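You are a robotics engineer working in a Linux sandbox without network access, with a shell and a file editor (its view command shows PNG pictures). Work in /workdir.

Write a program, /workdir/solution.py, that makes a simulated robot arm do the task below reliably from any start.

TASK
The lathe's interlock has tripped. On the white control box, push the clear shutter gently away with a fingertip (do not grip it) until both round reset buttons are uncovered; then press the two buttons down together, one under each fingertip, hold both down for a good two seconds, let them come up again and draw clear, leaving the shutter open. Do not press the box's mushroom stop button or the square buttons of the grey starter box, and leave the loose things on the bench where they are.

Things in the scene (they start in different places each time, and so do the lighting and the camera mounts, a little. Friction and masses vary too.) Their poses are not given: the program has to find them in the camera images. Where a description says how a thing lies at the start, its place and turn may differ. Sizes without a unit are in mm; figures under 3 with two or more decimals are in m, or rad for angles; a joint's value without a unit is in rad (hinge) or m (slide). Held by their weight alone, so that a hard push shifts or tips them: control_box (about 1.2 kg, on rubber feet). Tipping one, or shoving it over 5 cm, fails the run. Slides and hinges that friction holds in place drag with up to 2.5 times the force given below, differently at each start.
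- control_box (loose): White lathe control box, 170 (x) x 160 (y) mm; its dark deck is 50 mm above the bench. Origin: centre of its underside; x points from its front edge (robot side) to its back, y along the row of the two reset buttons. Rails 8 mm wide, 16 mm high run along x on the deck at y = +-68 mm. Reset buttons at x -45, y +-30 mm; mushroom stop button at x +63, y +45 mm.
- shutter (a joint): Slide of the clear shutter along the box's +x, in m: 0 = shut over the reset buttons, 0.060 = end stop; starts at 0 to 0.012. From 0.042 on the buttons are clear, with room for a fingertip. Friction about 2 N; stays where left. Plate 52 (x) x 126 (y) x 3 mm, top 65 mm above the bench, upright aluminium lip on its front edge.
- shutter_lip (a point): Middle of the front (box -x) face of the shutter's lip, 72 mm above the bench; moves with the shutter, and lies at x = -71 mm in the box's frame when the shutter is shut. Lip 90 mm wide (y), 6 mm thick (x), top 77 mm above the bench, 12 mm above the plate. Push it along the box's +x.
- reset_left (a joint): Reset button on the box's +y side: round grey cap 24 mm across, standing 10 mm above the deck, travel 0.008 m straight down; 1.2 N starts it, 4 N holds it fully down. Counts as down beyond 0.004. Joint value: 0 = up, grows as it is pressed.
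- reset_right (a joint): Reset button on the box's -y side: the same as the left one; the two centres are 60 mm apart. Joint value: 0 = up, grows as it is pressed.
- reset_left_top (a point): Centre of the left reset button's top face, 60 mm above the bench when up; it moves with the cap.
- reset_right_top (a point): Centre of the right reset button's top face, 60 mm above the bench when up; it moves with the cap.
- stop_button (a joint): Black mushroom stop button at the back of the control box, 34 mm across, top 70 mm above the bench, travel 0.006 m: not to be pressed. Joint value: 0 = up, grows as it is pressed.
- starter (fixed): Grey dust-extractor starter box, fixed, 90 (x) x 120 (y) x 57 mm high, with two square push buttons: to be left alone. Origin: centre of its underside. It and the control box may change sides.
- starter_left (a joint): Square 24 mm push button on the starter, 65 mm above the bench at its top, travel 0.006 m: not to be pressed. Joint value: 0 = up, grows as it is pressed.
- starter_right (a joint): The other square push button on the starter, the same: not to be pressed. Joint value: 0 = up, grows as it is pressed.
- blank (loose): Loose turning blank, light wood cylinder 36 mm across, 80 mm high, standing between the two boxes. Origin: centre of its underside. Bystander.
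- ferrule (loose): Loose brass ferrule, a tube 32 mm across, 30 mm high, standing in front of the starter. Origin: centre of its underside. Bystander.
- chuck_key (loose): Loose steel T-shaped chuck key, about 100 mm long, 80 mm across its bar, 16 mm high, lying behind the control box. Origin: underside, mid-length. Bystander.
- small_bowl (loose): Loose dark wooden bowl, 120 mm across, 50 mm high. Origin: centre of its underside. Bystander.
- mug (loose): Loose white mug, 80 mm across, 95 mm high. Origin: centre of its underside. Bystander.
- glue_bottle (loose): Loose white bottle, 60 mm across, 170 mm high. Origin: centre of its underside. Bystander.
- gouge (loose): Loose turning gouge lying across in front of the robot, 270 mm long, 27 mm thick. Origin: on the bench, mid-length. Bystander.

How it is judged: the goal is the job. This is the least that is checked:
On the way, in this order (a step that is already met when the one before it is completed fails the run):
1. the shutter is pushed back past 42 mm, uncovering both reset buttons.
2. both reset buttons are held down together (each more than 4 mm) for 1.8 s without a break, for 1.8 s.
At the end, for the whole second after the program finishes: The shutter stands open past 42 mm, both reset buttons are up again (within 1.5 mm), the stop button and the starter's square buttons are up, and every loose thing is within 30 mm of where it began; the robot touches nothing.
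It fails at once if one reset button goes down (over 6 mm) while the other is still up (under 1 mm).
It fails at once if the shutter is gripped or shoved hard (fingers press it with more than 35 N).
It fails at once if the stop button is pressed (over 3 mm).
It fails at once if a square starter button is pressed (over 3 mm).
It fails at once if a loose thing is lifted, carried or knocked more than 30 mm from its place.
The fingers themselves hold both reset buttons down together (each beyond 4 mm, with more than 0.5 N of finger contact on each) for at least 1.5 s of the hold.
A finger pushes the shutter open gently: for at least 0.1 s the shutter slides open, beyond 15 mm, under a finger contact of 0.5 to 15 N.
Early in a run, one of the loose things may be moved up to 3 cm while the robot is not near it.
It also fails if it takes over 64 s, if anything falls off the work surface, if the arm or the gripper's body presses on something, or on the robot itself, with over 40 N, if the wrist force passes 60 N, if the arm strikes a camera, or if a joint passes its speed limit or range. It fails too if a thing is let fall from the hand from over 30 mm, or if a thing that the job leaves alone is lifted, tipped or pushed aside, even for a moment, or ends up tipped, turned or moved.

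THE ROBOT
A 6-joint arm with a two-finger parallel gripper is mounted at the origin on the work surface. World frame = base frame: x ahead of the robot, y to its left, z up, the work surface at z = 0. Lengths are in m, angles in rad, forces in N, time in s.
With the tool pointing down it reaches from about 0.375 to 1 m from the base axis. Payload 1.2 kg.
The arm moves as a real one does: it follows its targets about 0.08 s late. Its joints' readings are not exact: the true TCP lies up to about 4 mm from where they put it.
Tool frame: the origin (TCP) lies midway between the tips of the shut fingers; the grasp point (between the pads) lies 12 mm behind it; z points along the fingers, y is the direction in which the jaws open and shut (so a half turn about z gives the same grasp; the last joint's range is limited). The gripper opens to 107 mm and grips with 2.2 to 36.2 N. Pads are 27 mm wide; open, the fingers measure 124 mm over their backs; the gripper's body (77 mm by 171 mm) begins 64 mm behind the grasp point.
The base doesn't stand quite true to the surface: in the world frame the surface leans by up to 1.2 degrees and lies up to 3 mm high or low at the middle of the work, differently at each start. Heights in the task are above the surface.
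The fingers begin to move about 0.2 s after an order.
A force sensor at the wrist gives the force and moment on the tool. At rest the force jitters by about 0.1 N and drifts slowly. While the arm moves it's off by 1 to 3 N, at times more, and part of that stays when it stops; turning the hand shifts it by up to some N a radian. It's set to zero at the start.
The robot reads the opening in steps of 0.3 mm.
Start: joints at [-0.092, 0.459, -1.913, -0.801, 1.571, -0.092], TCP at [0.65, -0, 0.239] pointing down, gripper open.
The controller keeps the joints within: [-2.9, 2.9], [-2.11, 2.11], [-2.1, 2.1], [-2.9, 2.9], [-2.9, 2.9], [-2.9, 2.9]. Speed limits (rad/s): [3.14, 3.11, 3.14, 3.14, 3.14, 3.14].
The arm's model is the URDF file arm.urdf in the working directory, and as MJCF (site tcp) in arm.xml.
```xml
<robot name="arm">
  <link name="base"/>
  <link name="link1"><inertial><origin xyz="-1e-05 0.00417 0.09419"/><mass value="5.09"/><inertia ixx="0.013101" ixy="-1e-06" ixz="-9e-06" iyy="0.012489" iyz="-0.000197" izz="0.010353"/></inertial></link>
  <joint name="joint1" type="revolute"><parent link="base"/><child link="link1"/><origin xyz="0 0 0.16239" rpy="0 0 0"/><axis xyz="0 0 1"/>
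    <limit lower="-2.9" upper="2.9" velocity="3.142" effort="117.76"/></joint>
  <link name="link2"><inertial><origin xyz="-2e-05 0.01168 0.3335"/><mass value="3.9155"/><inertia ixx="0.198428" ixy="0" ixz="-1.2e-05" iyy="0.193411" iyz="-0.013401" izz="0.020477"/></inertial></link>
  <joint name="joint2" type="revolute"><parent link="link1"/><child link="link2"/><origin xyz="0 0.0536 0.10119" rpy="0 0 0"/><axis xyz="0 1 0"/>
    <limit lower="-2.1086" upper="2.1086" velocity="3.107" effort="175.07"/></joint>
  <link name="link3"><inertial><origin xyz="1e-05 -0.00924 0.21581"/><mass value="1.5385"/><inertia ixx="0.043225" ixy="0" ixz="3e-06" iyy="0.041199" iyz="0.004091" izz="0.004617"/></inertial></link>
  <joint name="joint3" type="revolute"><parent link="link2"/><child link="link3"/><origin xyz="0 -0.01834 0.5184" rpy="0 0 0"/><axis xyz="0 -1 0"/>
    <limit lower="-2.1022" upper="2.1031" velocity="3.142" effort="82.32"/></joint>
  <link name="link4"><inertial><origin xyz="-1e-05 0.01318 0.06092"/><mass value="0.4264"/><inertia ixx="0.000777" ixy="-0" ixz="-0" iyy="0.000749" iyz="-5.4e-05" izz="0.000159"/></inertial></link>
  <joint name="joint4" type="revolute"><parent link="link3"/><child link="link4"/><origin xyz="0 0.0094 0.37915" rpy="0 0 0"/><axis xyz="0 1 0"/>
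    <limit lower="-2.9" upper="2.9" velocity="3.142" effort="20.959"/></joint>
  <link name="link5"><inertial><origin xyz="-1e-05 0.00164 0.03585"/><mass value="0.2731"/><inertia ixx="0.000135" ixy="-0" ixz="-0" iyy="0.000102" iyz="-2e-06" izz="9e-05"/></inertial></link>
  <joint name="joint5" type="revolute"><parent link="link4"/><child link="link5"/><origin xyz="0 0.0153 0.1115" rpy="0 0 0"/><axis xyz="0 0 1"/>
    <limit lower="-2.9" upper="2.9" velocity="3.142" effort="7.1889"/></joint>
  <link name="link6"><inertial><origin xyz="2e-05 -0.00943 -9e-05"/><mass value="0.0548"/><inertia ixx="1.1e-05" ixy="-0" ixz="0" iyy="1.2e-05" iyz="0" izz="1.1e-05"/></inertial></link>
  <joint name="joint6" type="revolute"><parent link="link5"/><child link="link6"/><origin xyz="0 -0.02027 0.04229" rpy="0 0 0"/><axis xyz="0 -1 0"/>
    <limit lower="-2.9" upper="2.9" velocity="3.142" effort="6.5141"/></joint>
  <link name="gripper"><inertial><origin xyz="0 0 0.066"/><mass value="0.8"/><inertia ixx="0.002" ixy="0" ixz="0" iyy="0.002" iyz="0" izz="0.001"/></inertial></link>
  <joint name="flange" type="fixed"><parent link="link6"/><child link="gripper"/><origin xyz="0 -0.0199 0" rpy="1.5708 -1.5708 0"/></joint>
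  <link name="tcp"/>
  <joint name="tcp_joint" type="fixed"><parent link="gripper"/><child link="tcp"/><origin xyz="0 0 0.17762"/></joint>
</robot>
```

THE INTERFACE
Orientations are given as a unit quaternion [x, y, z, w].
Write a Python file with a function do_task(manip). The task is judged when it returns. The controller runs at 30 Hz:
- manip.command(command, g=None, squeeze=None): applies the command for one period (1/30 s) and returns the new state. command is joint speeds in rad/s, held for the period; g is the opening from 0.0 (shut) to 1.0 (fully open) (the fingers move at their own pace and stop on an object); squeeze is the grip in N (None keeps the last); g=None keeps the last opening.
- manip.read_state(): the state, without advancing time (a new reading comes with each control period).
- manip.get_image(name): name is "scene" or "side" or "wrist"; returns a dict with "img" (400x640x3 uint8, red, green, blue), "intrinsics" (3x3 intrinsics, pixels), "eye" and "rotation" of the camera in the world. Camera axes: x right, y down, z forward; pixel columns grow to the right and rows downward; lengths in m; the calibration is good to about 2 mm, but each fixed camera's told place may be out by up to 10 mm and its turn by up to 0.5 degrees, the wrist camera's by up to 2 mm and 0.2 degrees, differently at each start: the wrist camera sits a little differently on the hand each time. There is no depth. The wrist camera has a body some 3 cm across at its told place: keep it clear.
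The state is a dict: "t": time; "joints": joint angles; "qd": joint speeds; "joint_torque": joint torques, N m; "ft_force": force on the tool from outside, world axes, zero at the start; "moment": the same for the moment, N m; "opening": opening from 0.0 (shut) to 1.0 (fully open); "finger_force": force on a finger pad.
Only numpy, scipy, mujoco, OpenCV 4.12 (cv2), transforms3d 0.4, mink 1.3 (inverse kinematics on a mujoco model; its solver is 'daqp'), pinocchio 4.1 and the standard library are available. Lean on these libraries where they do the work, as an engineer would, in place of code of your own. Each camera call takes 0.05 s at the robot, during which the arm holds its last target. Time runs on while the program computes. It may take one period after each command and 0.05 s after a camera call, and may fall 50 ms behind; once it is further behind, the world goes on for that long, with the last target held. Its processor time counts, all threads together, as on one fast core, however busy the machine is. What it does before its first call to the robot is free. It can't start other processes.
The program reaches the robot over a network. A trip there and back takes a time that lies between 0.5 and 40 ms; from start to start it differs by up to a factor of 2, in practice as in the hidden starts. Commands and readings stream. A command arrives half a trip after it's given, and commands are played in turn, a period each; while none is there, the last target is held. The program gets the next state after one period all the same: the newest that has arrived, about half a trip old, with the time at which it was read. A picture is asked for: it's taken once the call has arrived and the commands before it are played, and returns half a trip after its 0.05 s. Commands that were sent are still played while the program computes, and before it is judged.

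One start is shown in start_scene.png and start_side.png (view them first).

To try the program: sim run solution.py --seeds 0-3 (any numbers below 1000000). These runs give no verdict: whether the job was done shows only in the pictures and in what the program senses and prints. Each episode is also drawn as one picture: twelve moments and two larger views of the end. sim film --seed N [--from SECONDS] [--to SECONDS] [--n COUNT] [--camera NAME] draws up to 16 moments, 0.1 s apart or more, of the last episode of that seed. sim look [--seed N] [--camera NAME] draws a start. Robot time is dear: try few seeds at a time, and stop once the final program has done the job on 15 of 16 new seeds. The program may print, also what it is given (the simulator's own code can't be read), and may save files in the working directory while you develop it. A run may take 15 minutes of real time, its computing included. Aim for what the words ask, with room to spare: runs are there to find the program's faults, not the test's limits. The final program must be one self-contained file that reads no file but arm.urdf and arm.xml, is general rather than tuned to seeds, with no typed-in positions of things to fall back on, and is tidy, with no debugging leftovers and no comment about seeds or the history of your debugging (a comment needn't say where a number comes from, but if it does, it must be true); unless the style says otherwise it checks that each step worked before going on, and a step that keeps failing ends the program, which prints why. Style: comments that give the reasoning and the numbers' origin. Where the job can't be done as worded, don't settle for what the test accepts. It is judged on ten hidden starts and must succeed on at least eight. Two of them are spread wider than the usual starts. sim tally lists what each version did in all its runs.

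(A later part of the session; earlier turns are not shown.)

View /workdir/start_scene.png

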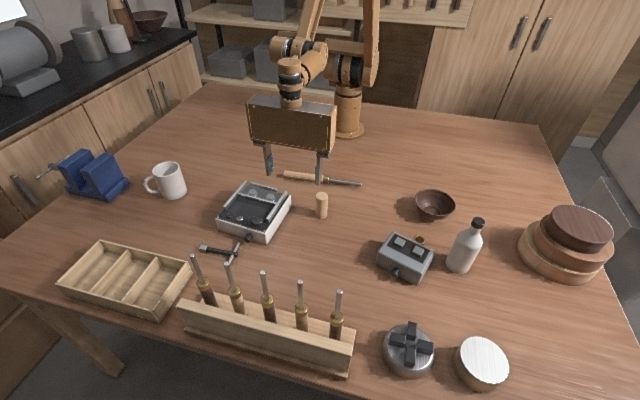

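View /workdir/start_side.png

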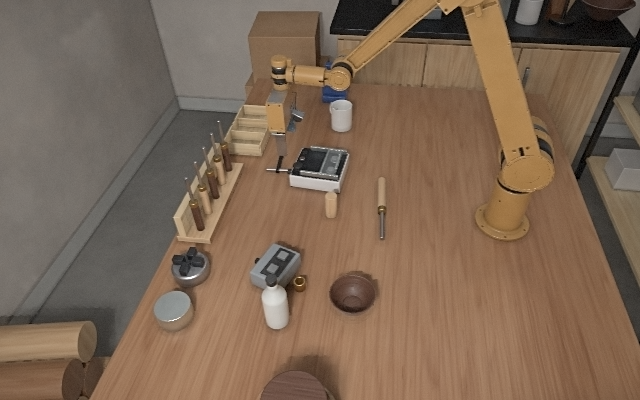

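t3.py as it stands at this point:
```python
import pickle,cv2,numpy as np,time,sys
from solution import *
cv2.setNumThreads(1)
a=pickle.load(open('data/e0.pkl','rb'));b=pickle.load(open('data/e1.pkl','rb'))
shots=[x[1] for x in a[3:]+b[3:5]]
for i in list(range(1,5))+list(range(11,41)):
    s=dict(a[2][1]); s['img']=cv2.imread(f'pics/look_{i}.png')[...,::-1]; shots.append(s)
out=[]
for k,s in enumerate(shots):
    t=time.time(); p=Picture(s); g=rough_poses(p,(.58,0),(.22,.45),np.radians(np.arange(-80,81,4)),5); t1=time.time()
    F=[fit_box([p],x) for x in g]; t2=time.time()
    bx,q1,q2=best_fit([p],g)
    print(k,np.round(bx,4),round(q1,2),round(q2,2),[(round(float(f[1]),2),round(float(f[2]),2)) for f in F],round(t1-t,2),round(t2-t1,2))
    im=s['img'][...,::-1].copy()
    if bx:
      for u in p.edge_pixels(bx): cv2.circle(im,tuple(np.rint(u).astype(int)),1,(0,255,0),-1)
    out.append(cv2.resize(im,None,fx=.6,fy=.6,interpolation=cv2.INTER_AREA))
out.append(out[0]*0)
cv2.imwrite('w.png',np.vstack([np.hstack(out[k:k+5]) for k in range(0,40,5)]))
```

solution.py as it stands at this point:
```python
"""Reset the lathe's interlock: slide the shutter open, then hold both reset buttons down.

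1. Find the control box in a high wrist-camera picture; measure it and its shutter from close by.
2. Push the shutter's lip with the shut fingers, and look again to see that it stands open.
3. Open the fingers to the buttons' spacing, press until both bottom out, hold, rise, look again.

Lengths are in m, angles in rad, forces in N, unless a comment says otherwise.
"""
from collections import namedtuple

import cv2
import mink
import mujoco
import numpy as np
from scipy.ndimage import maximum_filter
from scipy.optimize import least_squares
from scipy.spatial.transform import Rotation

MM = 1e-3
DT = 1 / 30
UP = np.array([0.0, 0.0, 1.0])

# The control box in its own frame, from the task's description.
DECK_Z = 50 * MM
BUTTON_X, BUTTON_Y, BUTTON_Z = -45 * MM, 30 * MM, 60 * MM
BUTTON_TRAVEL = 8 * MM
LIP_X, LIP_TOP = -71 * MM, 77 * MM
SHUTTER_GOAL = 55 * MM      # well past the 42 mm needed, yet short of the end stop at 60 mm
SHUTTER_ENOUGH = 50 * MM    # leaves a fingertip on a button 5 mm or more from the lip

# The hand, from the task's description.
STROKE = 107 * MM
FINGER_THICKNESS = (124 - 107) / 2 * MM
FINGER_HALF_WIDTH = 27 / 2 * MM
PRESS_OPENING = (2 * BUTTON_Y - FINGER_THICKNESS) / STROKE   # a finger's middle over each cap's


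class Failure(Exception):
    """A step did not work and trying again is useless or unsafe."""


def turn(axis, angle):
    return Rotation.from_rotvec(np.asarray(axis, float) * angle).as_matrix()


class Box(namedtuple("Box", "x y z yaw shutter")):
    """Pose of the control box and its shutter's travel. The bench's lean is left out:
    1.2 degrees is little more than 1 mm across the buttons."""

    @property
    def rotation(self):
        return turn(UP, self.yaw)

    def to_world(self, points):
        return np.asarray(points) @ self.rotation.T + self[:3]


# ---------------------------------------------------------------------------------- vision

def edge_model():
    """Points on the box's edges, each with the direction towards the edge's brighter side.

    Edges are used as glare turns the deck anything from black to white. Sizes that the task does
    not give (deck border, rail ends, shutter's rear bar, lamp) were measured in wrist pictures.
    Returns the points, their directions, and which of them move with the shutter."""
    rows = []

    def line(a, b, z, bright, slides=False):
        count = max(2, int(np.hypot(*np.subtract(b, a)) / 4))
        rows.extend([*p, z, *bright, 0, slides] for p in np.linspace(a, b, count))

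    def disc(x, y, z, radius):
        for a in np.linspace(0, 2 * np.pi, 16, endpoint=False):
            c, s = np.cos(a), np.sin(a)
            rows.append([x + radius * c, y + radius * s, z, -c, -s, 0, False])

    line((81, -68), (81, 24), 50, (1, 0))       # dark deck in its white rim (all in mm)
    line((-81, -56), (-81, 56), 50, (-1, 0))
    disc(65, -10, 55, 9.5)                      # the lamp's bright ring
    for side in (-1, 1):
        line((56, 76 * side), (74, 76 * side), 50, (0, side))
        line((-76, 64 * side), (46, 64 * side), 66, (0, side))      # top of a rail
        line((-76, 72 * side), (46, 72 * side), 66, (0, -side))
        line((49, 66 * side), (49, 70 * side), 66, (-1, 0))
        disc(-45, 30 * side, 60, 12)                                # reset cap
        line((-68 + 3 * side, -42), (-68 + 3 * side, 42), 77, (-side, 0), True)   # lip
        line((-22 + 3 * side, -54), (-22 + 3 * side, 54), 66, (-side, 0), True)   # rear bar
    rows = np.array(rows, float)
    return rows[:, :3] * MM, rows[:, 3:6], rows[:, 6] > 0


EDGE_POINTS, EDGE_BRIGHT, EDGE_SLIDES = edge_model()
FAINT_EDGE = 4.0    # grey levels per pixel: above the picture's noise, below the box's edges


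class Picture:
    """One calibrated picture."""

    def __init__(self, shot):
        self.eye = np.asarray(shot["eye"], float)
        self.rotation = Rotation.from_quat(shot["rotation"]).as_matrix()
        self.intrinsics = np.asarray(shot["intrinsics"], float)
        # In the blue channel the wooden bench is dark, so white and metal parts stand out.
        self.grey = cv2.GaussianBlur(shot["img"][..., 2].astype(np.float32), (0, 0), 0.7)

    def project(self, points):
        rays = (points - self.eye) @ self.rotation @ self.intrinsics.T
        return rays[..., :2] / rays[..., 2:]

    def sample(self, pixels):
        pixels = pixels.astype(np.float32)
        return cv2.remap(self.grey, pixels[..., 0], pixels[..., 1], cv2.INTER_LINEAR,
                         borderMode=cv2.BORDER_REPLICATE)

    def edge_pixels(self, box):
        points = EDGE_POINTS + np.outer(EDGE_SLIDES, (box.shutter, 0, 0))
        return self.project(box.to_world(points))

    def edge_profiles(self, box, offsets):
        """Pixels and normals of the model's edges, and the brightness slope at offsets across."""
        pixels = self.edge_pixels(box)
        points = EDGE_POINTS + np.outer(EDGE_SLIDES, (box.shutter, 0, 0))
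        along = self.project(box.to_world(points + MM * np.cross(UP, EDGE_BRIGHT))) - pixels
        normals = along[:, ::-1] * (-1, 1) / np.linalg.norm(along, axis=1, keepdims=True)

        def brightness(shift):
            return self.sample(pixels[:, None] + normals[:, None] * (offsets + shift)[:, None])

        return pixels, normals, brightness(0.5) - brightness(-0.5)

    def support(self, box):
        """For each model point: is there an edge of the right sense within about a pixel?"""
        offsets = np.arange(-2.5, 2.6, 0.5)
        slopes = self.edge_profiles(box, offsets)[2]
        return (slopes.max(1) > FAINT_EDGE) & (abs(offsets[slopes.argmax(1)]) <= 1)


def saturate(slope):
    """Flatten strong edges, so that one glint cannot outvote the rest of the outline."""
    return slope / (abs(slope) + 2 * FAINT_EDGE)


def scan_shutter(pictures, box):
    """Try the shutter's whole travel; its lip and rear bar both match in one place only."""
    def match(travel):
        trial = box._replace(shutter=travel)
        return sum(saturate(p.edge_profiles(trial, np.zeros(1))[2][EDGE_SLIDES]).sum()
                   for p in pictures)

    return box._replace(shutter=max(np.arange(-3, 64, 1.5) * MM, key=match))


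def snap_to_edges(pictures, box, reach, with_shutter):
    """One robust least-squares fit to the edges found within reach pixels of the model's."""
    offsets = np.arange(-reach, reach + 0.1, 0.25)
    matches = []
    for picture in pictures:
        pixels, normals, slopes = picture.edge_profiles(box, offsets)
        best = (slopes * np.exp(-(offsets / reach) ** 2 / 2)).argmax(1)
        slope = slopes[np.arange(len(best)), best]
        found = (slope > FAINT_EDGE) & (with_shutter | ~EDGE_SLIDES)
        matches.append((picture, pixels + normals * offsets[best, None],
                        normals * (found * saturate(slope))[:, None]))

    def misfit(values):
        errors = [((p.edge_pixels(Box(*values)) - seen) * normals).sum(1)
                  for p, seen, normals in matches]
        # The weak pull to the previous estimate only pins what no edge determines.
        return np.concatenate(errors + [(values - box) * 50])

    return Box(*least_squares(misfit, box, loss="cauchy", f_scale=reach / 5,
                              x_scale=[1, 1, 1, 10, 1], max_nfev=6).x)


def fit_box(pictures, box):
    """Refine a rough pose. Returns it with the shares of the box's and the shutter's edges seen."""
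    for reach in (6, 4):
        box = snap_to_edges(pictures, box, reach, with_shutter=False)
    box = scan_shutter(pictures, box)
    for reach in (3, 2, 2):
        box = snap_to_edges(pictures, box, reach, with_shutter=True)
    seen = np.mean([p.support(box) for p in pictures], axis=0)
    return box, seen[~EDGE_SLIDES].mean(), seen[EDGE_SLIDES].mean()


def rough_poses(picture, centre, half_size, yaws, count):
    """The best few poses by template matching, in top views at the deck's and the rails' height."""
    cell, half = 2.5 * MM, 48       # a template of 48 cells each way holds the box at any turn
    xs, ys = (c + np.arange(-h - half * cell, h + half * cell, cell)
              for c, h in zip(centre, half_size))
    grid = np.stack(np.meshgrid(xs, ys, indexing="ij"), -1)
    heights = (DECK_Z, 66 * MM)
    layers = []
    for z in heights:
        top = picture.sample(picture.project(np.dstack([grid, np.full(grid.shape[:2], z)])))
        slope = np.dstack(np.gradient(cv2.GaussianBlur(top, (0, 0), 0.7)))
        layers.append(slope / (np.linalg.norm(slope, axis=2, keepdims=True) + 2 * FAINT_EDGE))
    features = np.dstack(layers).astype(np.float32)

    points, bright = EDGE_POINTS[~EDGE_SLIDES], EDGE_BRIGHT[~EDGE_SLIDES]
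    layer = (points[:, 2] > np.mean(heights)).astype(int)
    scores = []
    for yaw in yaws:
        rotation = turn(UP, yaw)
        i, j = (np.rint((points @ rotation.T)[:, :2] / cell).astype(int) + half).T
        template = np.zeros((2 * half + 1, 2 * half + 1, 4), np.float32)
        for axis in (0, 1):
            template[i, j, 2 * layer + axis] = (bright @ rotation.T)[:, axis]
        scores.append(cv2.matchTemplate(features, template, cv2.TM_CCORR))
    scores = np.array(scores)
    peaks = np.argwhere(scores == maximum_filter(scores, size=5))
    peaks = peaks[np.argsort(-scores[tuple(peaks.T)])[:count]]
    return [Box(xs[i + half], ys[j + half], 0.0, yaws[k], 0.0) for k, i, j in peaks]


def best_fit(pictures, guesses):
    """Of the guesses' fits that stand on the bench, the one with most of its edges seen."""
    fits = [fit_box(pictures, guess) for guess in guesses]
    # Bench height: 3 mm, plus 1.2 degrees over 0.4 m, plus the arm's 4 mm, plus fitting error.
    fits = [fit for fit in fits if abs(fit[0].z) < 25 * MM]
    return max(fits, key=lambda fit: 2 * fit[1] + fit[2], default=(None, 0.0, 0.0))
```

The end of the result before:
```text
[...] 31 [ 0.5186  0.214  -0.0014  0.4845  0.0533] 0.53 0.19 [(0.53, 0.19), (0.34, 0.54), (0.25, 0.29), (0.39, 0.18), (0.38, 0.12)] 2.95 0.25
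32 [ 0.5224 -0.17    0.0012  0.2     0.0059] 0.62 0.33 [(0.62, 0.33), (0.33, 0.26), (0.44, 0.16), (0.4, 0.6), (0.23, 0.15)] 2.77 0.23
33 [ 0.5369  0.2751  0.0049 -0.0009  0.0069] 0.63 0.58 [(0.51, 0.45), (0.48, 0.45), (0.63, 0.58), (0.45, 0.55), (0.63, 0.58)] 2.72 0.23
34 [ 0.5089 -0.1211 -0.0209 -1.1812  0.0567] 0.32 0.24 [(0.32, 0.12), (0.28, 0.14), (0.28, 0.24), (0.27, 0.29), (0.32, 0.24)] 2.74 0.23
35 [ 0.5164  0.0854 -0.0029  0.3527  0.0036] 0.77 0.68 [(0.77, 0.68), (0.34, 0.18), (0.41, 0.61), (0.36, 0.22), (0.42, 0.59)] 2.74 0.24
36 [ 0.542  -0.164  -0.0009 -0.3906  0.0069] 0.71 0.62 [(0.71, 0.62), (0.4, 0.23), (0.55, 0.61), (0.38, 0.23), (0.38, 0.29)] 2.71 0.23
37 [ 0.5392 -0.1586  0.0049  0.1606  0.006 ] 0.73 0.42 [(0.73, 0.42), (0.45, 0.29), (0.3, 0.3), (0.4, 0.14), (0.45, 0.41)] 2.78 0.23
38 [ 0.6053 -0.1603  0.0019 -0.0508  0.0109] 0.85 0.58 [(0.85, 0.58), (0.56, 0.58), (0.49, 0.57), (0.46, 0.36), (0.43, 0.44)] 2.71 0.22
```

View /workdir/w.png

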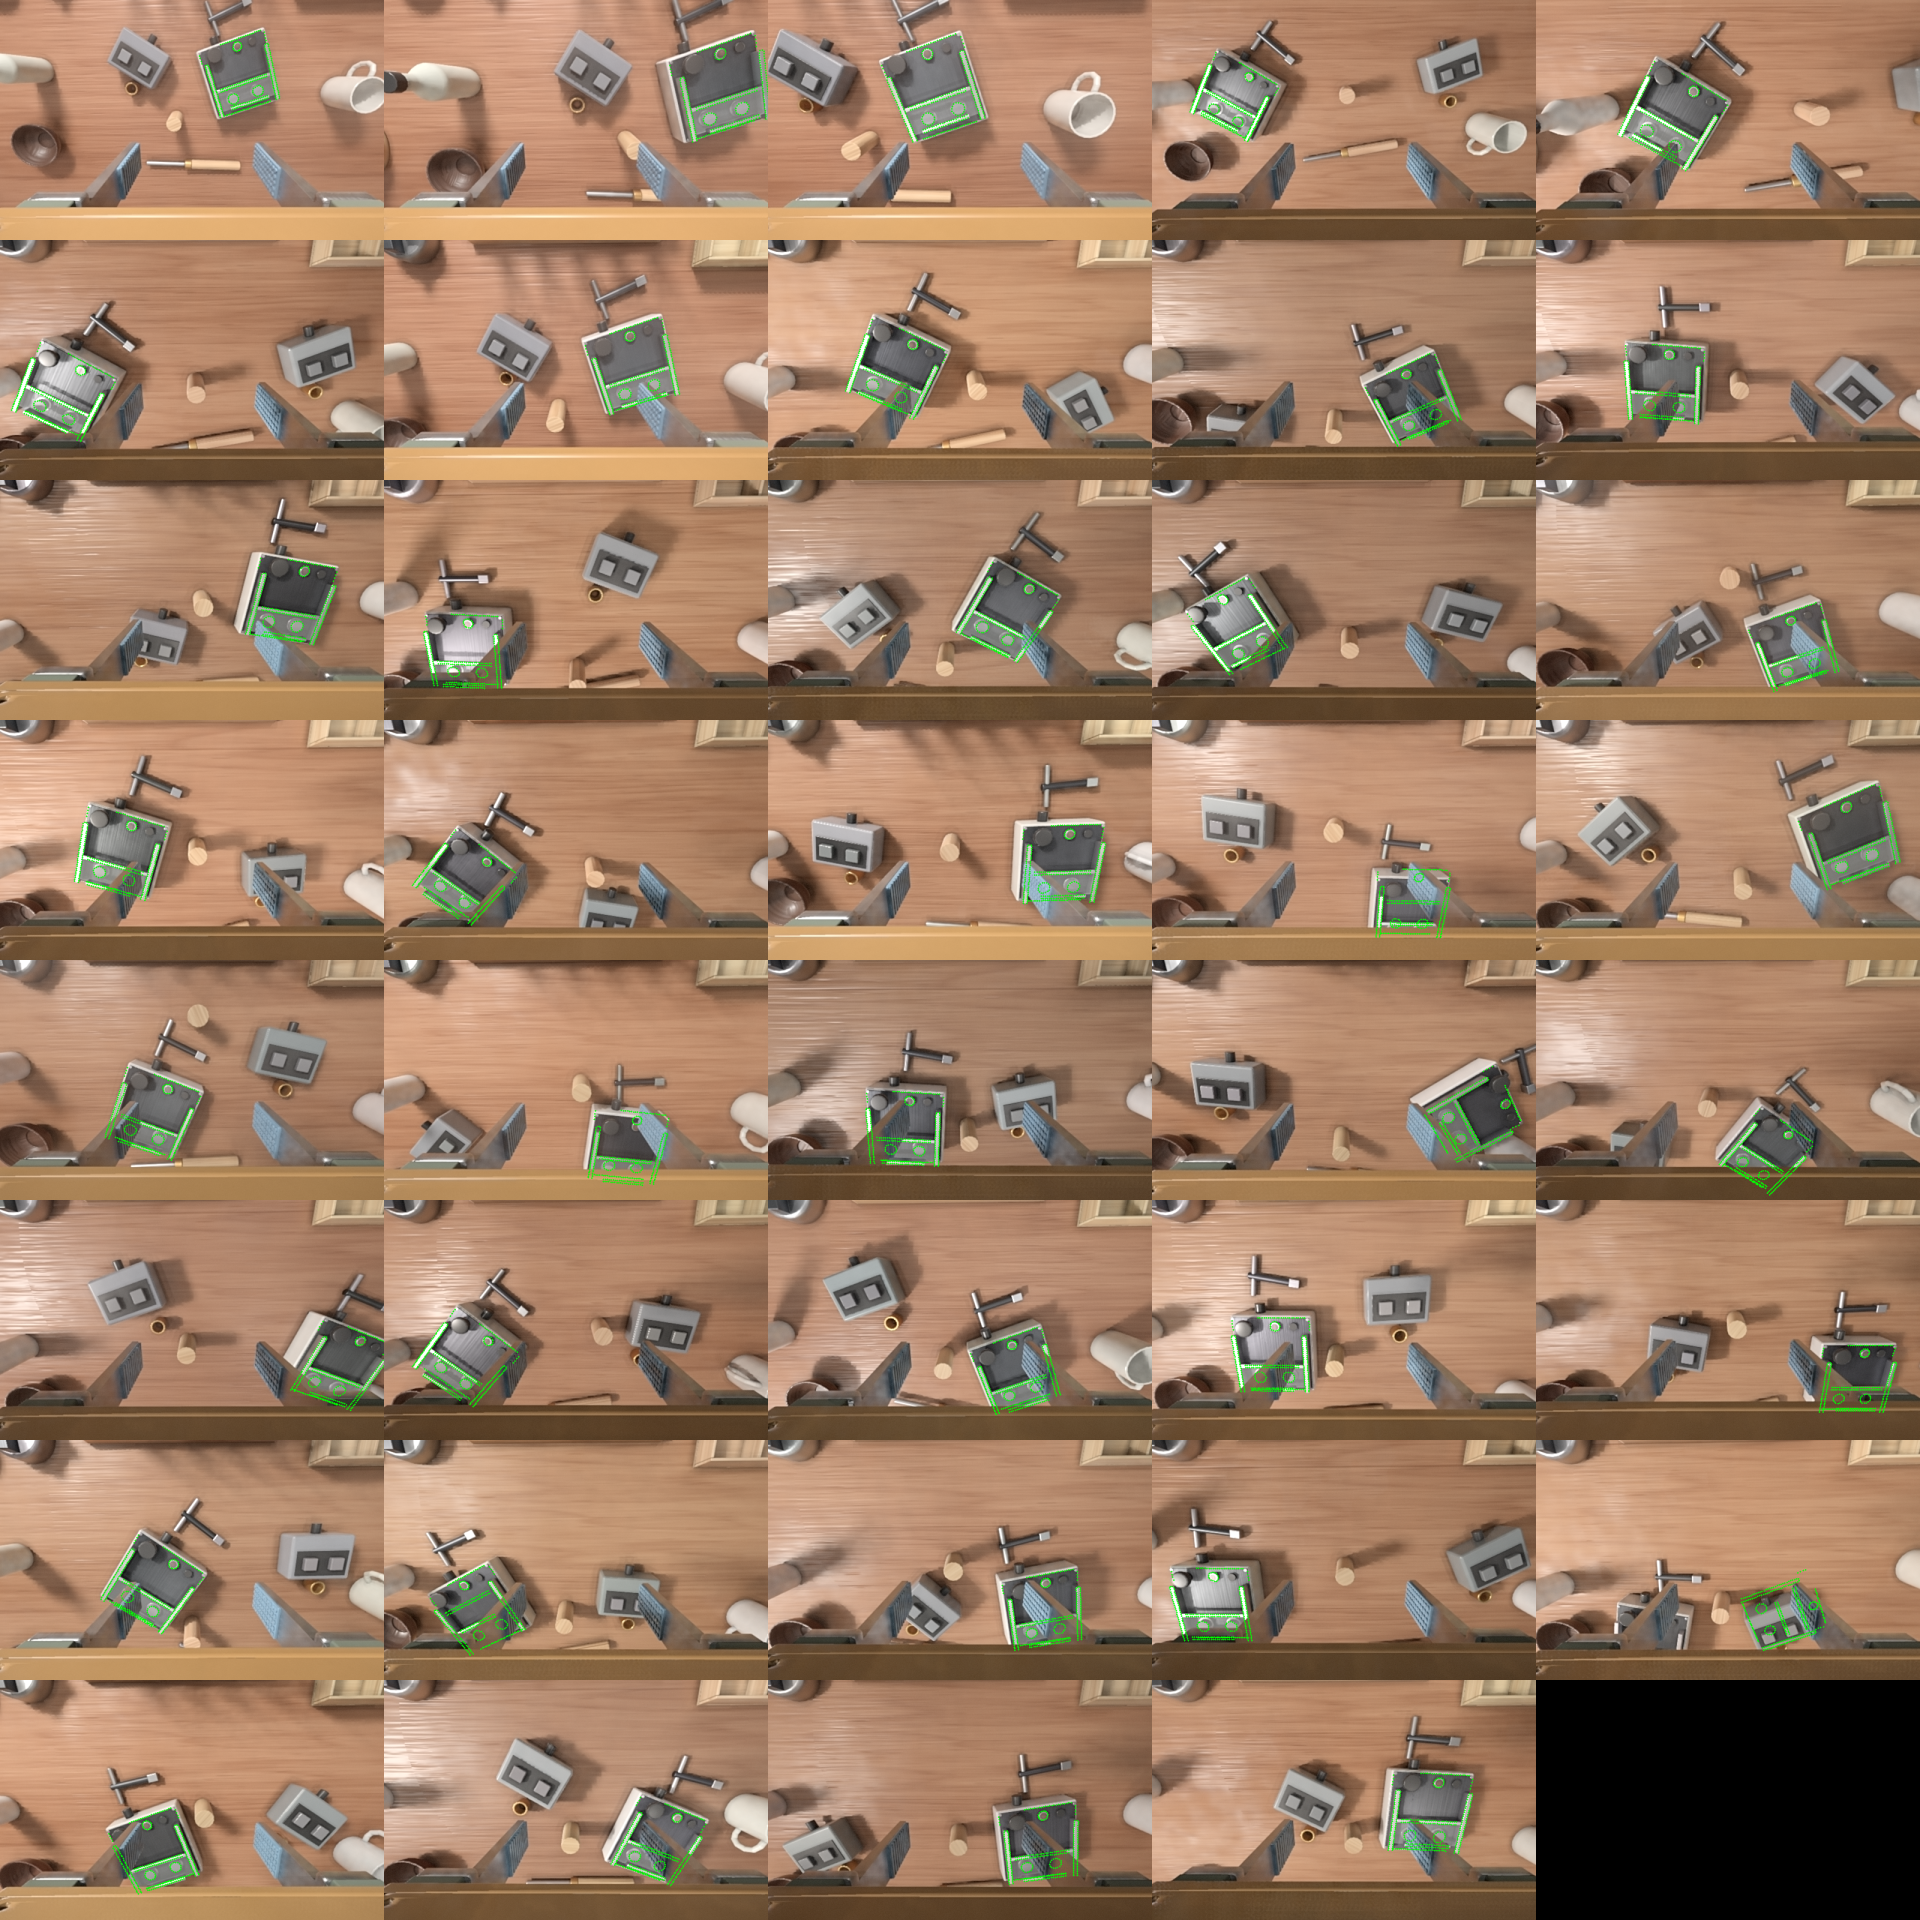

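```bash
cd /workdir; python - <<'E'
s=open('solution.py').read()
s=s.replace("from scipy.ndimage","from scipy import fft\nfrom scipy.ndimage")
s=s.replace("""    features = np.dstack(layers).astype(np.float32)
""","""    shape = [fft.next_fast_len(n, real=True) for n in grid.shape[:2]]
    spectra = fft.rfft2(np.dstack(layers).transpose(2, 0, 1).astype(np.float32), shape)
""")
s=s.replace("""        template = np.zeros((2 * half + 1, 2 * half + 1, 4), np.float32)
        for axis in (0, 1):
            template[i, j, 2 * layer + axis] = (bright @ rotation.T)[:, axis]
        scores.append(cv2.matchTemplate(features, template, cv2.TM_CCORR))
""","""        template = np.zeros((4, *shape), np.float32)
        for axis in (0, 1):
            template[2 * layer + axis, i, j] = (bright @ rotation.T)[:, axis]
        correlation = fft.irfft2((spectra * fft.rfft2(template).conj()).sum(0), shape)
        scores.append(correlation[:len(xs) - 2 * half, :len(ys) - 2 * half])
""")
s+='''

# ------------------------------------------------------------------------------------- arm

# With the wrist link pointing outwards, as at the start, the elbow's limit keeps a vertical hand
# 0.62 m from the base at the buttons' height. Leaning the hand gains about 0.1 m. For a box nearer
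# still, the wrist link is folded back under the forearm, which also turns the hand half round.
IK_GUESS = {False: (0, 0.6, -1.8, -0.8, 1.57, 0), True: (0, 0.9, -1.7, 2.1, -1.57, 0)}
HAND_DOWN = {False: np.diag([1.0, -1, -1]), True: np.diag([-1.0, 1, -1])}
# Inside the controller's limits; joint 4 much more so, to keep a folded wrist off the forearm.
JOINT_BOUNDS = np.array([2.8, 2.05, 2.05, 2.3, 2.8, 2.8])
JOINT_SPEED = 1.8           # peak; the limits are 3.1 rad/s
SETTLE = 0.3                # s: covers the arm's 0.08 s lag, the network's delay and ringing


def smooth_steps(duration):
    """Progress from 0 to 1 with least jerk, one value a period. Peak rate: 1.875 times the mean."""
    u = np.linspace(0, 1, int(np.ceil(duration / DT)) + 1)[1:]
    return u ** 3 * (10 - 15 * u + 6 * u ** 2)


class Kinematics:
    def __init__(self):
        self.config = mink.Configuration(mujoco.MjModel.from_xml_path("arm.xml"))
        self.task = mink.FrameTask("tcp", "site", position_cost=1.0, orientation_cost=0.3,
                                   lm_damping=0.1)

    def forward(self, joints):
        self.config.update(joints)
        pose = self.config.get_transform_frame_to_world("tcp", "site")
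        return pose.translation(), pose.rotation().as_matrix()

    def inverse(self, position, rotation, guess):
        """The solution next to the guess, or None if there is none within JOINT_BOUNDS."""
        self.config.update(guess)
        self.task.set_target(mink.SE3.from_rotation_and_translation(
            mink.SO3.from_matrix(rotation), position))
        for _ in range(20):
            if np.linalg.norm(self.task.compute_error(self.config)) < 2e-5:
                joints = self.config.q
                return joints if np.all(abs(joints) <= JOINT_BOUNDS) else None
            step = mink.solve_ik(self.config, [self.task], 1.0, "daqp", limits=[])
            self.config.integrate_inplace(step, 1.0)
        return None

    def solve(self, position, rotation, folded):
        guess = np.array(IK_GUESS[folded], float)
        guess[0] = np.arctan2(position[1], position[0])
        return self.inverse(position, rotation, guess)


class Arm:
    def __init__(self, manip, kinematics):
        self.manip, self.kin = manip, kinematics
        self.state = manip.read_state()
        self.target = np.array(self.state["joints"], float)
        self.opening = 1.0      # goes out with every command
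        self.force_zero = np.zeros(3)
        self.moment_zero = np.zeros(3)
        position, rotation = self.kin.forward(self.target)
        self.camera_offset = (manip.get_image("wrist")["eye"] - position) @ rotation

    @property
    def force(self):
        return self.state["ft_force"] - self.force_zero

    @property
    def moment(self):
        return self.state["moment"] - self.moment_zero

    @property
    def position(self):
        return self.kin.forward(self.state["joints"])[0]

    def step(self, joints):
        self.state = self.manip.command((joints - self.target) / DT, g=self.opening)
        self.target = joints

    def wait(self, duration):
        for _ in range(round(duration / DT)):
            self.step(self.target)

    def tare(self):
        """Moving and turning the hand shift the sensor by some N: zero it before each touch."""
        self.wait(SETTLE)
        readings = []
        for _ in range(5):
            self.step(self.target)
            readings.append((self.state["ft_force"], self.state["moment"]))
        self.force_zero, self.moment_zero = np.mean(readings, axis=0)

    def await_fingers(self):
        for _ in range(round(3 / DT)):
            if abs(self.state["opening"] - self.opening) * STROKE < 1.5 * MM:
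                return
            self.step(self.target)
        raise Failure("the fingers do not reach the opening asked for")

    def travel(self, joints):
        """A move through free space, straight in the joints, so it cannot leave their range."""
        start = self.target
        duration = max(1.875 * abs(joints - start).max() / JOINT_SPEED, 1.1)
        for u in smooth_steps(duration):
            self.step(start + u * (joints - start))

    def slide(self, goal, speed, stop=None, steady=False):
        """Move the fingertips in a line at this mean speed. Returns whether stop() cut it short."""
        start, rotation = self.kin.forward(self.target)
        duration = max(np.linalg.norm(goal - start) / speed, 0.3)
        steps = smooth_steps(duration)
        for u in np.linspace(0, 1, len(steps) + 1)[1:] if steady else steps:
            joints = self.kin.inverse(start + u * (goal - start), rotation, self.target)
            if joints is None:
                raise Failure("a straight move leaves the arm's reach")
            self.step(joints)
            if stop is not None and stop():
                return True
        return False

    def picture(self):
        self.wait(SETTLE)
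        return Picture(self.manip.get_image("wrist"))


# -------------------------------------------------------------------------------- planning

# lean: the hand's turn about the box's y, positive with its top towards the box's back. A turn
# about this axis keeps the two fingertips level with each other.
Posture = namedtuple("Posture", "folded lean")
POSTURES = ([Posture(False, np.radians(a)) for a in (0, 10, 15, 20, 25)]
            + [Posture(True, np.radians(a)) for a in (0, -5, -10, -15, -20)])

HOVER_Z = 100 * MM          # 17 mm over the lip, even for the low corner of a leaning finger
PUSH_Z = 65 * MM            # foot of the lip: 12 mm to push on, 15 mm over the deck
RUN_UP = 10 * MM            # gap to the lip on the way down: three times the camera's error
OVERTRAVEL = 6 * MM         # how far below their expected stop the buttons are felt for
VIEW_DISTANCE = 0.28        # the deck just fits between the picture's top and the fingertips


def hand_rotation(box, posture):
    return box.rotation @ turn((0, 1, 0), posture.lean) @ HAND_DOWN[posture.folded]


def push_path(box, lean):
    """Fingertip positions: over the start, in front of the lip, end of the push, backed off, up."""
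    # A finger leaning over the lip meets its top edge; any other meets it with the tip's corner.
    if lean > 0:
        ahead = FINGER_HALF_WIDTH / np.cos(lean) + (LIP_TOP - PUSH_Z) * np.tan(lean)
    else:
        ahead = FINGER_HALF_WIDTH * np.cos(lean)
    start, end = LIP_X - ahead + box.shutter - RUN_UP, LIP_X - ahead + SHUTTER_GOAL
    back = end - 5 * MM
    return box.to_world([(start, 0, HOVER_Z), (start, 0, PUSH_Z), (end, 0, PUSH_Z),
                         (back, 0, PUSH_Z), (back, 0, HOVER_Z)])


def press_path(box, lean):
    """Fingertip positions: over the buttons, just short of them, and the deepest allowed."""
    # A leaning fingertip presses with its low corner: put that halfway out on the 12 mm radius.
    x = BUTTON_X - np.sign(lean) * (FINGER_HALF_WIDTH * np.cos(lean) - 6 * MM)
    touch = BUTTON_Z + FINGER_HALF_WIDTH * abs(np.sin(lean))
    return box.to_world([(x, 0, HOVER_Z), (x, 0, touch + 6 * MM),
                         (x, 0, touch - BUTTON_TRAVEL - OVERTRAVEL)])


def view_joints(arm, box, folded):
    """Reachable views of the deck from several sides, so that glare in one can be got round."""
    centre = box.to_world((0, 0, DECK_Z))
    bearing = np.arctan2(box.y, box.x)
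    for lean, swing in ((20, 0), (28, 0), (25, 35), (25, -35), (35, 0), (10, 0), (42, 0)):
        axis = turn(UP, bearing + np.radians(swing))[:, 1]
        rotation = (turn(axis, np.radians(-lean if folded else lean))
                    @ box.rotation @ HAND_DOWN[folded])
        position = centre - rotation @ (arm.camera_offset + (0, 0, VIEW_DISTANCE))
        joints = arm.kin.solve(position, rotation, folded)
        if joints is not None:
            yield joints


def choose_posture(arm, box, paths, postures):
    """The first posture in which every point of the paths, and a view of the box, is in reach."""
    for posture in postures:
        rotation = hand_rotation(box, posture)
        points = [point for path in paths for point in path(box, posture.lean)]
        if (all(arm.kin.solve(point, rotation, posture.folded) is not None for point in points)
                and next(view_joints(arm, box, posture.folded), None) is not None):
            return posture
    raise Failure("the control box is out of reach")


# ------------------------------------------------------------------------------------ task

SEEN_ENOUGH = 0.7           # share of edges: a right fit shows 0.8 or more, a wrong one about 0.5
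BUMP_FORCE = 5.0            # above the sensor's 3 N error in motion
PUSH_LIMIT = 9.0            # the shutter drags with 5 N at most; the sensor may add 3 N
TOUCH_FORCE = 1.5           # the two buttons start to move at 2.4 N
PRESS_FORCE = 10.5          # 8 N holds both fully down; any more goes into their stops
HOLD_TIME = 2.6             # s: a good two seconds
ATTEMPTS = 3


class Job:
    def __init__(self, arm):
        self.arm = arm
        self.box = None
        self.folded = False

    def find_box(self):
        """Survey the bench from high up, with the fingers shut so that they hide little."""
        arm = self.arm
        arm.opening = 0.0
        for y in (0.0, 0.15, -0.15):
            arm.travel(arm.kin.solve(np.array([0.57, y, 0.35]), HAND_DOWN[False], False))
            arm.await_fingers()
            picture = arm.picture()
            # All that this view covers; the box's front is known to face the robot's side.
            guesses = rough_poses(picture, (0.56, 0.0), (0.2, 0.45),
                                  np.radians(np.arange(-88, 89, 4)), count=6)
            box, box_seen, _ = best_fit([picture], guesses)
            print("survey", box, box_seen, _, arm.state["t"])  #DBG
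            if box_seen > SEEN_ENOUGH:
                self.box = box
                return
        raise Failure("the control box was not found")

    def choose_wrist(self):
        """Settle once whether to fold the wrist, allowing for the box to be a little nearer."""
        nearer = np.array(self.box[:2]) * (1 - 10 * MM / np.hypot(*self.box[:2]))
        box = self.box._replace(x=nearer[0], y=nearer[1], shutter=0.0)
        self.folded = choose_posture(self.arm, box, (push_path, press_path), POSTURES).folded

    def measure_box(self):
        """Measure box and shutter from close by. The search allows for a box moved by 3 cm."""
        arm = self.arm
        arm.opening = 0.0
        for joints in view_joints(arm, self.box, self.folded):
            arm.travel(joints)
            arm.await_fingers()
            picture = arm.picture()
            guesses = rough_poses(picture, self.box[:2], (45 * MM, 45 * MM),
                                  self.box.yaw + np.radians(np.arange(-20, 21, 4)), count=2)
            box, box_seen, shutter_seen = best_fit([picture], [self.box] + guesses)
            print("close", np.round(box,4), round(box_seen,2), round(shutter_seen,2), arm.state["t"], joints.round(2))  #DBG
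            if min(box_seen, shutter_seen) > SEEN_ENOUGH:
                self.box = box
                return
        raise Failure("the control box cannot be made out from close by")

    def hover(self, path):
        """Go to the start of a path with the hand as upright as reach allows; return the path."""
        arm = self.arm
        posture = choose_posture(arm, self.box, [path],
                                 [p for p in POSTURES if p.folded == self.folded])
        points = path(self.box, posture.lean)
        print("posture", posture.folded, np.degrees(posture.lean))  #DBG
        arm.travel(arm.kin.solve(points[0], hand_rotation(self.box, posture), self.folded))
        arm.await_fingers()
        arm.tare()
        return points

    def bumped(self):
        return np.linalg.norm(self.arm.force) > BUMP_FORCE

    def push_shutter(self):
        arm = self.arm
        over, start, end, back, up = self.hover(push_path)
        if arm.slide(start, 40 * MM, stop=self.bumped):
            print("Touched something on the way down to the lip.")
            arm.slide(over, 60 * MM)
            return
        arm.tare()
        forward = self.box.rotation[:, 0]
        if arm.slide(end, 22 * MM, stop=lambda: -arm.force @ forward > PUSH_LIMIT):
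            print("The shutter resists; backing off to look.")
            shortfall = (end - arm.position) @ forward * forward
            back, up = back - shortfall, up - shortfall
        arm.slide(back, 20 * MM)
        arm.slide(up, 70 * MM)

    def open_shutter(self):
        for _ in range(ATTEMPTS):
            self.push_shutter()
            self.measure_box()
            if self.box.shutter >= SHUTTER_ENOUGH:
                return
        raise Failure(f"the shutter opens only {self.box.shutter / MM:.0f} mm")

    def press_and_hold(self, deepest):
        """From just over the buttons: press and hold them. Returns what went wrong, or None."""
        arm = self.arm
        arm.tare()
        # Slow, as the arm goes on for about 0.15 s after a stop and the buttons' stops are hard.
        speed = 5 * MM
        if not arm.slide(deepest, speed, lambda: arm.force[2] > TOUCH_FORCE, steady=True):
            return "no button felt"
        touch_z = arm.position[2]
        if not arm.slide(deepest, speed, lambda: arm.force[2] > PRESS_FORCE, steady=True):
            return "the buttons' stops were not felt"
        arm.wait(SETTLE)
        sunk = touch_z - arm.position[2]
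        lever = arm.moment @ self.box.rotation[:, 0] / arm.force[2]
        print("press", touch_z-deepest[2], sunk, arm.force, arm.moment, lever)  #DBG
        # Buttons give way by their travel; the deck, a rail or the shutter would not.
        if sunk < 5.5 * MM:
            return f"what the fingers stand on gave way by only {sunk / MM:.1f} mm"
        loads = []
        for _ in range(round(HOLD_TIME / DT)):
            arm.step(arm.target)
            loads.append(arm.force[2])
        print("hold", min(loads), max(loads))  #DBG
        if min(loads) < 7.0:
            return "the load fell during the hold"
        return None

    def press_buttons(self):
        arm = self.arm
        for _ in range(ATTEMPTS):
            arm.opening = PRESS_OPENING
            over, near, deepest = self.hover(press_path)
            if arm.slide(near, 35 * MM, stop=self.bumped):
                fault = "touched something on the way down"
            else:
                fault = self.press_and_hold(deepest)
                arm.slide(near, 20 * MM)    # gently, so that the caps follow the fingers up
            arm.slide(over, 60 * MM)
            self.measure_box()
            if self.box.shutter < SHUTTER_ENOUGH - 3 * MM:
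                raise Failure("the shutter no longer stands open")
            if fault is None:
                return
            print(f"Pressing failed: {fault}.")
        raise Failure("the reset buttons could not be held down")


def do_task(manip):
    cv2.setNumThreads(1)
    kinematics = Kinematics()
    try:
        job = Job(Arm(manip, kinematics))
        job.find_box()
        job.choose_wrist()
        job.measure_box()
        job.open_shutter()
        job.press_buttons()
        print(f"Done: both buttons held, shutter open by {job.box.shutter / MM:.0f} mm.")
    except Failure as failure:
        print(f"Stopped: {failure}.")
'''
open('solution.py','w').write(s)
E
cat > t4.py <<'E'
from solution import *
import time
class A: pass
a=A(); a.kin=Kinematics(); a.camera_offset=np.array([.07455,-.0066,-.1575])
qs=a.kin.solve(np.array([.57,0,.35]),HAND_DOWN[False],False); print(qs,[a.kin.solve(np.array([.57,y,.35]),HAND_DOWN[False],False) for y in (.15,-.15)])
corners=np.array([[x,y,z] for x in(-.04,.09) for y in(-.086,.086) for z in(-.076,-.18)]+[[0,0,0]])
T=0;zmin=9
for r in np.arange(.40,.84,.02):
    row=[]
    for psi in (-70,-55,-40,-20,0,20,40,55,70):
        b=Box(r*np.cos(.3),r*np.sin(.3),0,.3+np.radians(psi),0)
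        t=time.time()
        try:
            p=choose_posture(a,b,(push_path,press_path),POSTURES); T=max(T,time.time()-t); V=list(view_joints(a,b,p.folded))
            row.append(f"{'F' if p.folded else 'N'}{np.degrees(p.lean):4.0f}/{len(V)}")
            for u in np.linspace(0,1,30):
                P,R=a.kin.forward(qs+u*(V[0]-qs)); z=(corners@R.T+P)[:,2].min(); zmin=min(zmin,z)
        except Failure: row.append('  ---  ')
    print(f'{r:.2f}',*row,sep='  ')
print(T,zmin)
E
python t4.py; python t3.py | head -4
```

```text
[-0.10538565  0.18318229 -1.96050284 -0.57288918  1.57079238 -0.10538932] [array([ 0.15541796,  0.21718794, -1.91552149, -0.56191254,  1.57079272,
        0.15541429]), array([-0.35922208,  0.21719129, -1.91553302, -0.56192942,  1.57079121,
       -0.3592258 ])]
0.40  F   0/4  F   0/4  F   0/4    ---      ---      ---    F   0/4  F   0/4  F   0/2
0.42  F   0/4  F   0/4  F   0/5  F   0/5    ---    F   0/5  F   0/4  F   0/4  F   0/4
0.44  F   0/4  F   0/5  F   0/5  F   0/5  F   0/5  F   0/5  F   0/5  F   0/5  F   0/4
0.46  F   0/5  F   0/5  F   0/5  F   0/6  F   0/6  F   0/6  F   0/5  F   0/5  F   0/5
0.48  F   0/5  F   0/6  F   0/6  F   0/5  F   0/5  F   0/5  F   0/6  F   0/5  F   0/5
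0.50  F   0/6  F   0/5  F   0/5  F   0/5  F   0/5  F   0/5  F   0/5  F   0/6  F   0/5
0.52  F  -5/5  F  -5/5  F   0/6  F   0/6  F   0/6  F   0/6  F   0/5  F  -5/5  F -10/6
0.54  F -10/6  F  -5/6  F  -5/6  F  -5/6  F  -5/6  F  -5/6  F  -5/6  F -10/6    ---  
0.56  F -20/6  F -10/6  F  -5/6  F  -5/6  F  -5/6  F  -5/6  F -10/6  F -10/6    ---  
0.58    ---    F -15/6  F -10/6  F -10/6  F  -5/6  F -10/6  F -10/6  F -15/6    ---  
0.60    ---    F -15/6  F -10/5  F -10/5  F -10/5  F -10/6  F -15/6  F -20/6    ---  
0.62    ---    F -20/5  F -15/5  F -10/4  F -10/3  F -10/3  F -15/6    ---      ---  
0.64  N  25/7  N  25/7  N  25/7  N  25/7  N  25/7  N  25/7  N  25/7  N  25/7  N  25/7
0.66  N  10/7  N  15/7  N  20/7  N  20/7  N  20/7  N  20/7  N  20/7  N  15/7  N  10/7
0.68  N   0/7  N  10/7  N  10/7  N  15/7  N  15/7  N  15/7  N  10/7  N  10/7  N   0/7
0.70  N   0/7  N   0/7  N  10/7  N  10/7  N  10/7  N  10/7  N  10/7  N   0/7  N   0/7
0.72  N   0/7  N   0/7  N   0/7  N  10/7  N  10/7  N  10/7  N   0/7  N   0/7  N   0/7
0.74  N   0/7  N   0/7  N   0/7  N   0/7  N   0/7  N   0/7  N   0/7  N   0/7  N   0/7
0.76  N   0/7  N   0/7  N   0/7  N   0/7  N   0/7  N   0/7  N   0/7  N   0/7  N   0/7
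0.78  N   0/7  N   0/7  N   0/7  N   0/7  N   0/7  N   0/7  N   0/7  N   0/7  N   0/7
0.80  N   0/6  N   0/7  N   0/7  N   0/7  N   0/7  N   0/7  N   0/7  N   0/6  N   0/6
0.82  N   0/6  N   0/6  N   0/6  N   0/6  N   0/7  N   0/6  N   0/6  N   0/6  N   0/6
0.015360832214355469 0.15017406263957023
0 [ 0.6169 -0.1067 -0.0009  0.3307  0.0068] 0.97 0.98 [(0.97, 0.98), (0.63, 0.44), (0.55, 0.98), (0.54, 0.97), (0.4, 0.56)] 0.68 0.23
1 [ 6.180e-01 -1.072e-01 -2.000e-04  3.378e-01  7.100e-03] 0.87 1.0 [(0.87, 1.0), (0.55, 1.0), (0.38, 0.55), (0.4, 1.0), (0.39, 1.0)] 0.33 0.23
2 [ 6.160e-01 -1.066e-01  2.000e-04  3.284e-01  7.400e-03] 0.94 1.0 [(0.94, 1.0), (0.6, 0.44), (0.56, 1.0), (0.46, 0.44), (0.5, 1.0)] 0.33 0.22
3 [ 0.5654  0.2638  0.0111 -0.5427  0.0116] 0.82 0.95 [(0.82, 0.95), (0.52, 0.65), (0.45, 0.39), (0.48, 0.46), (0.56, 0.93)] 0.31 0.23
```

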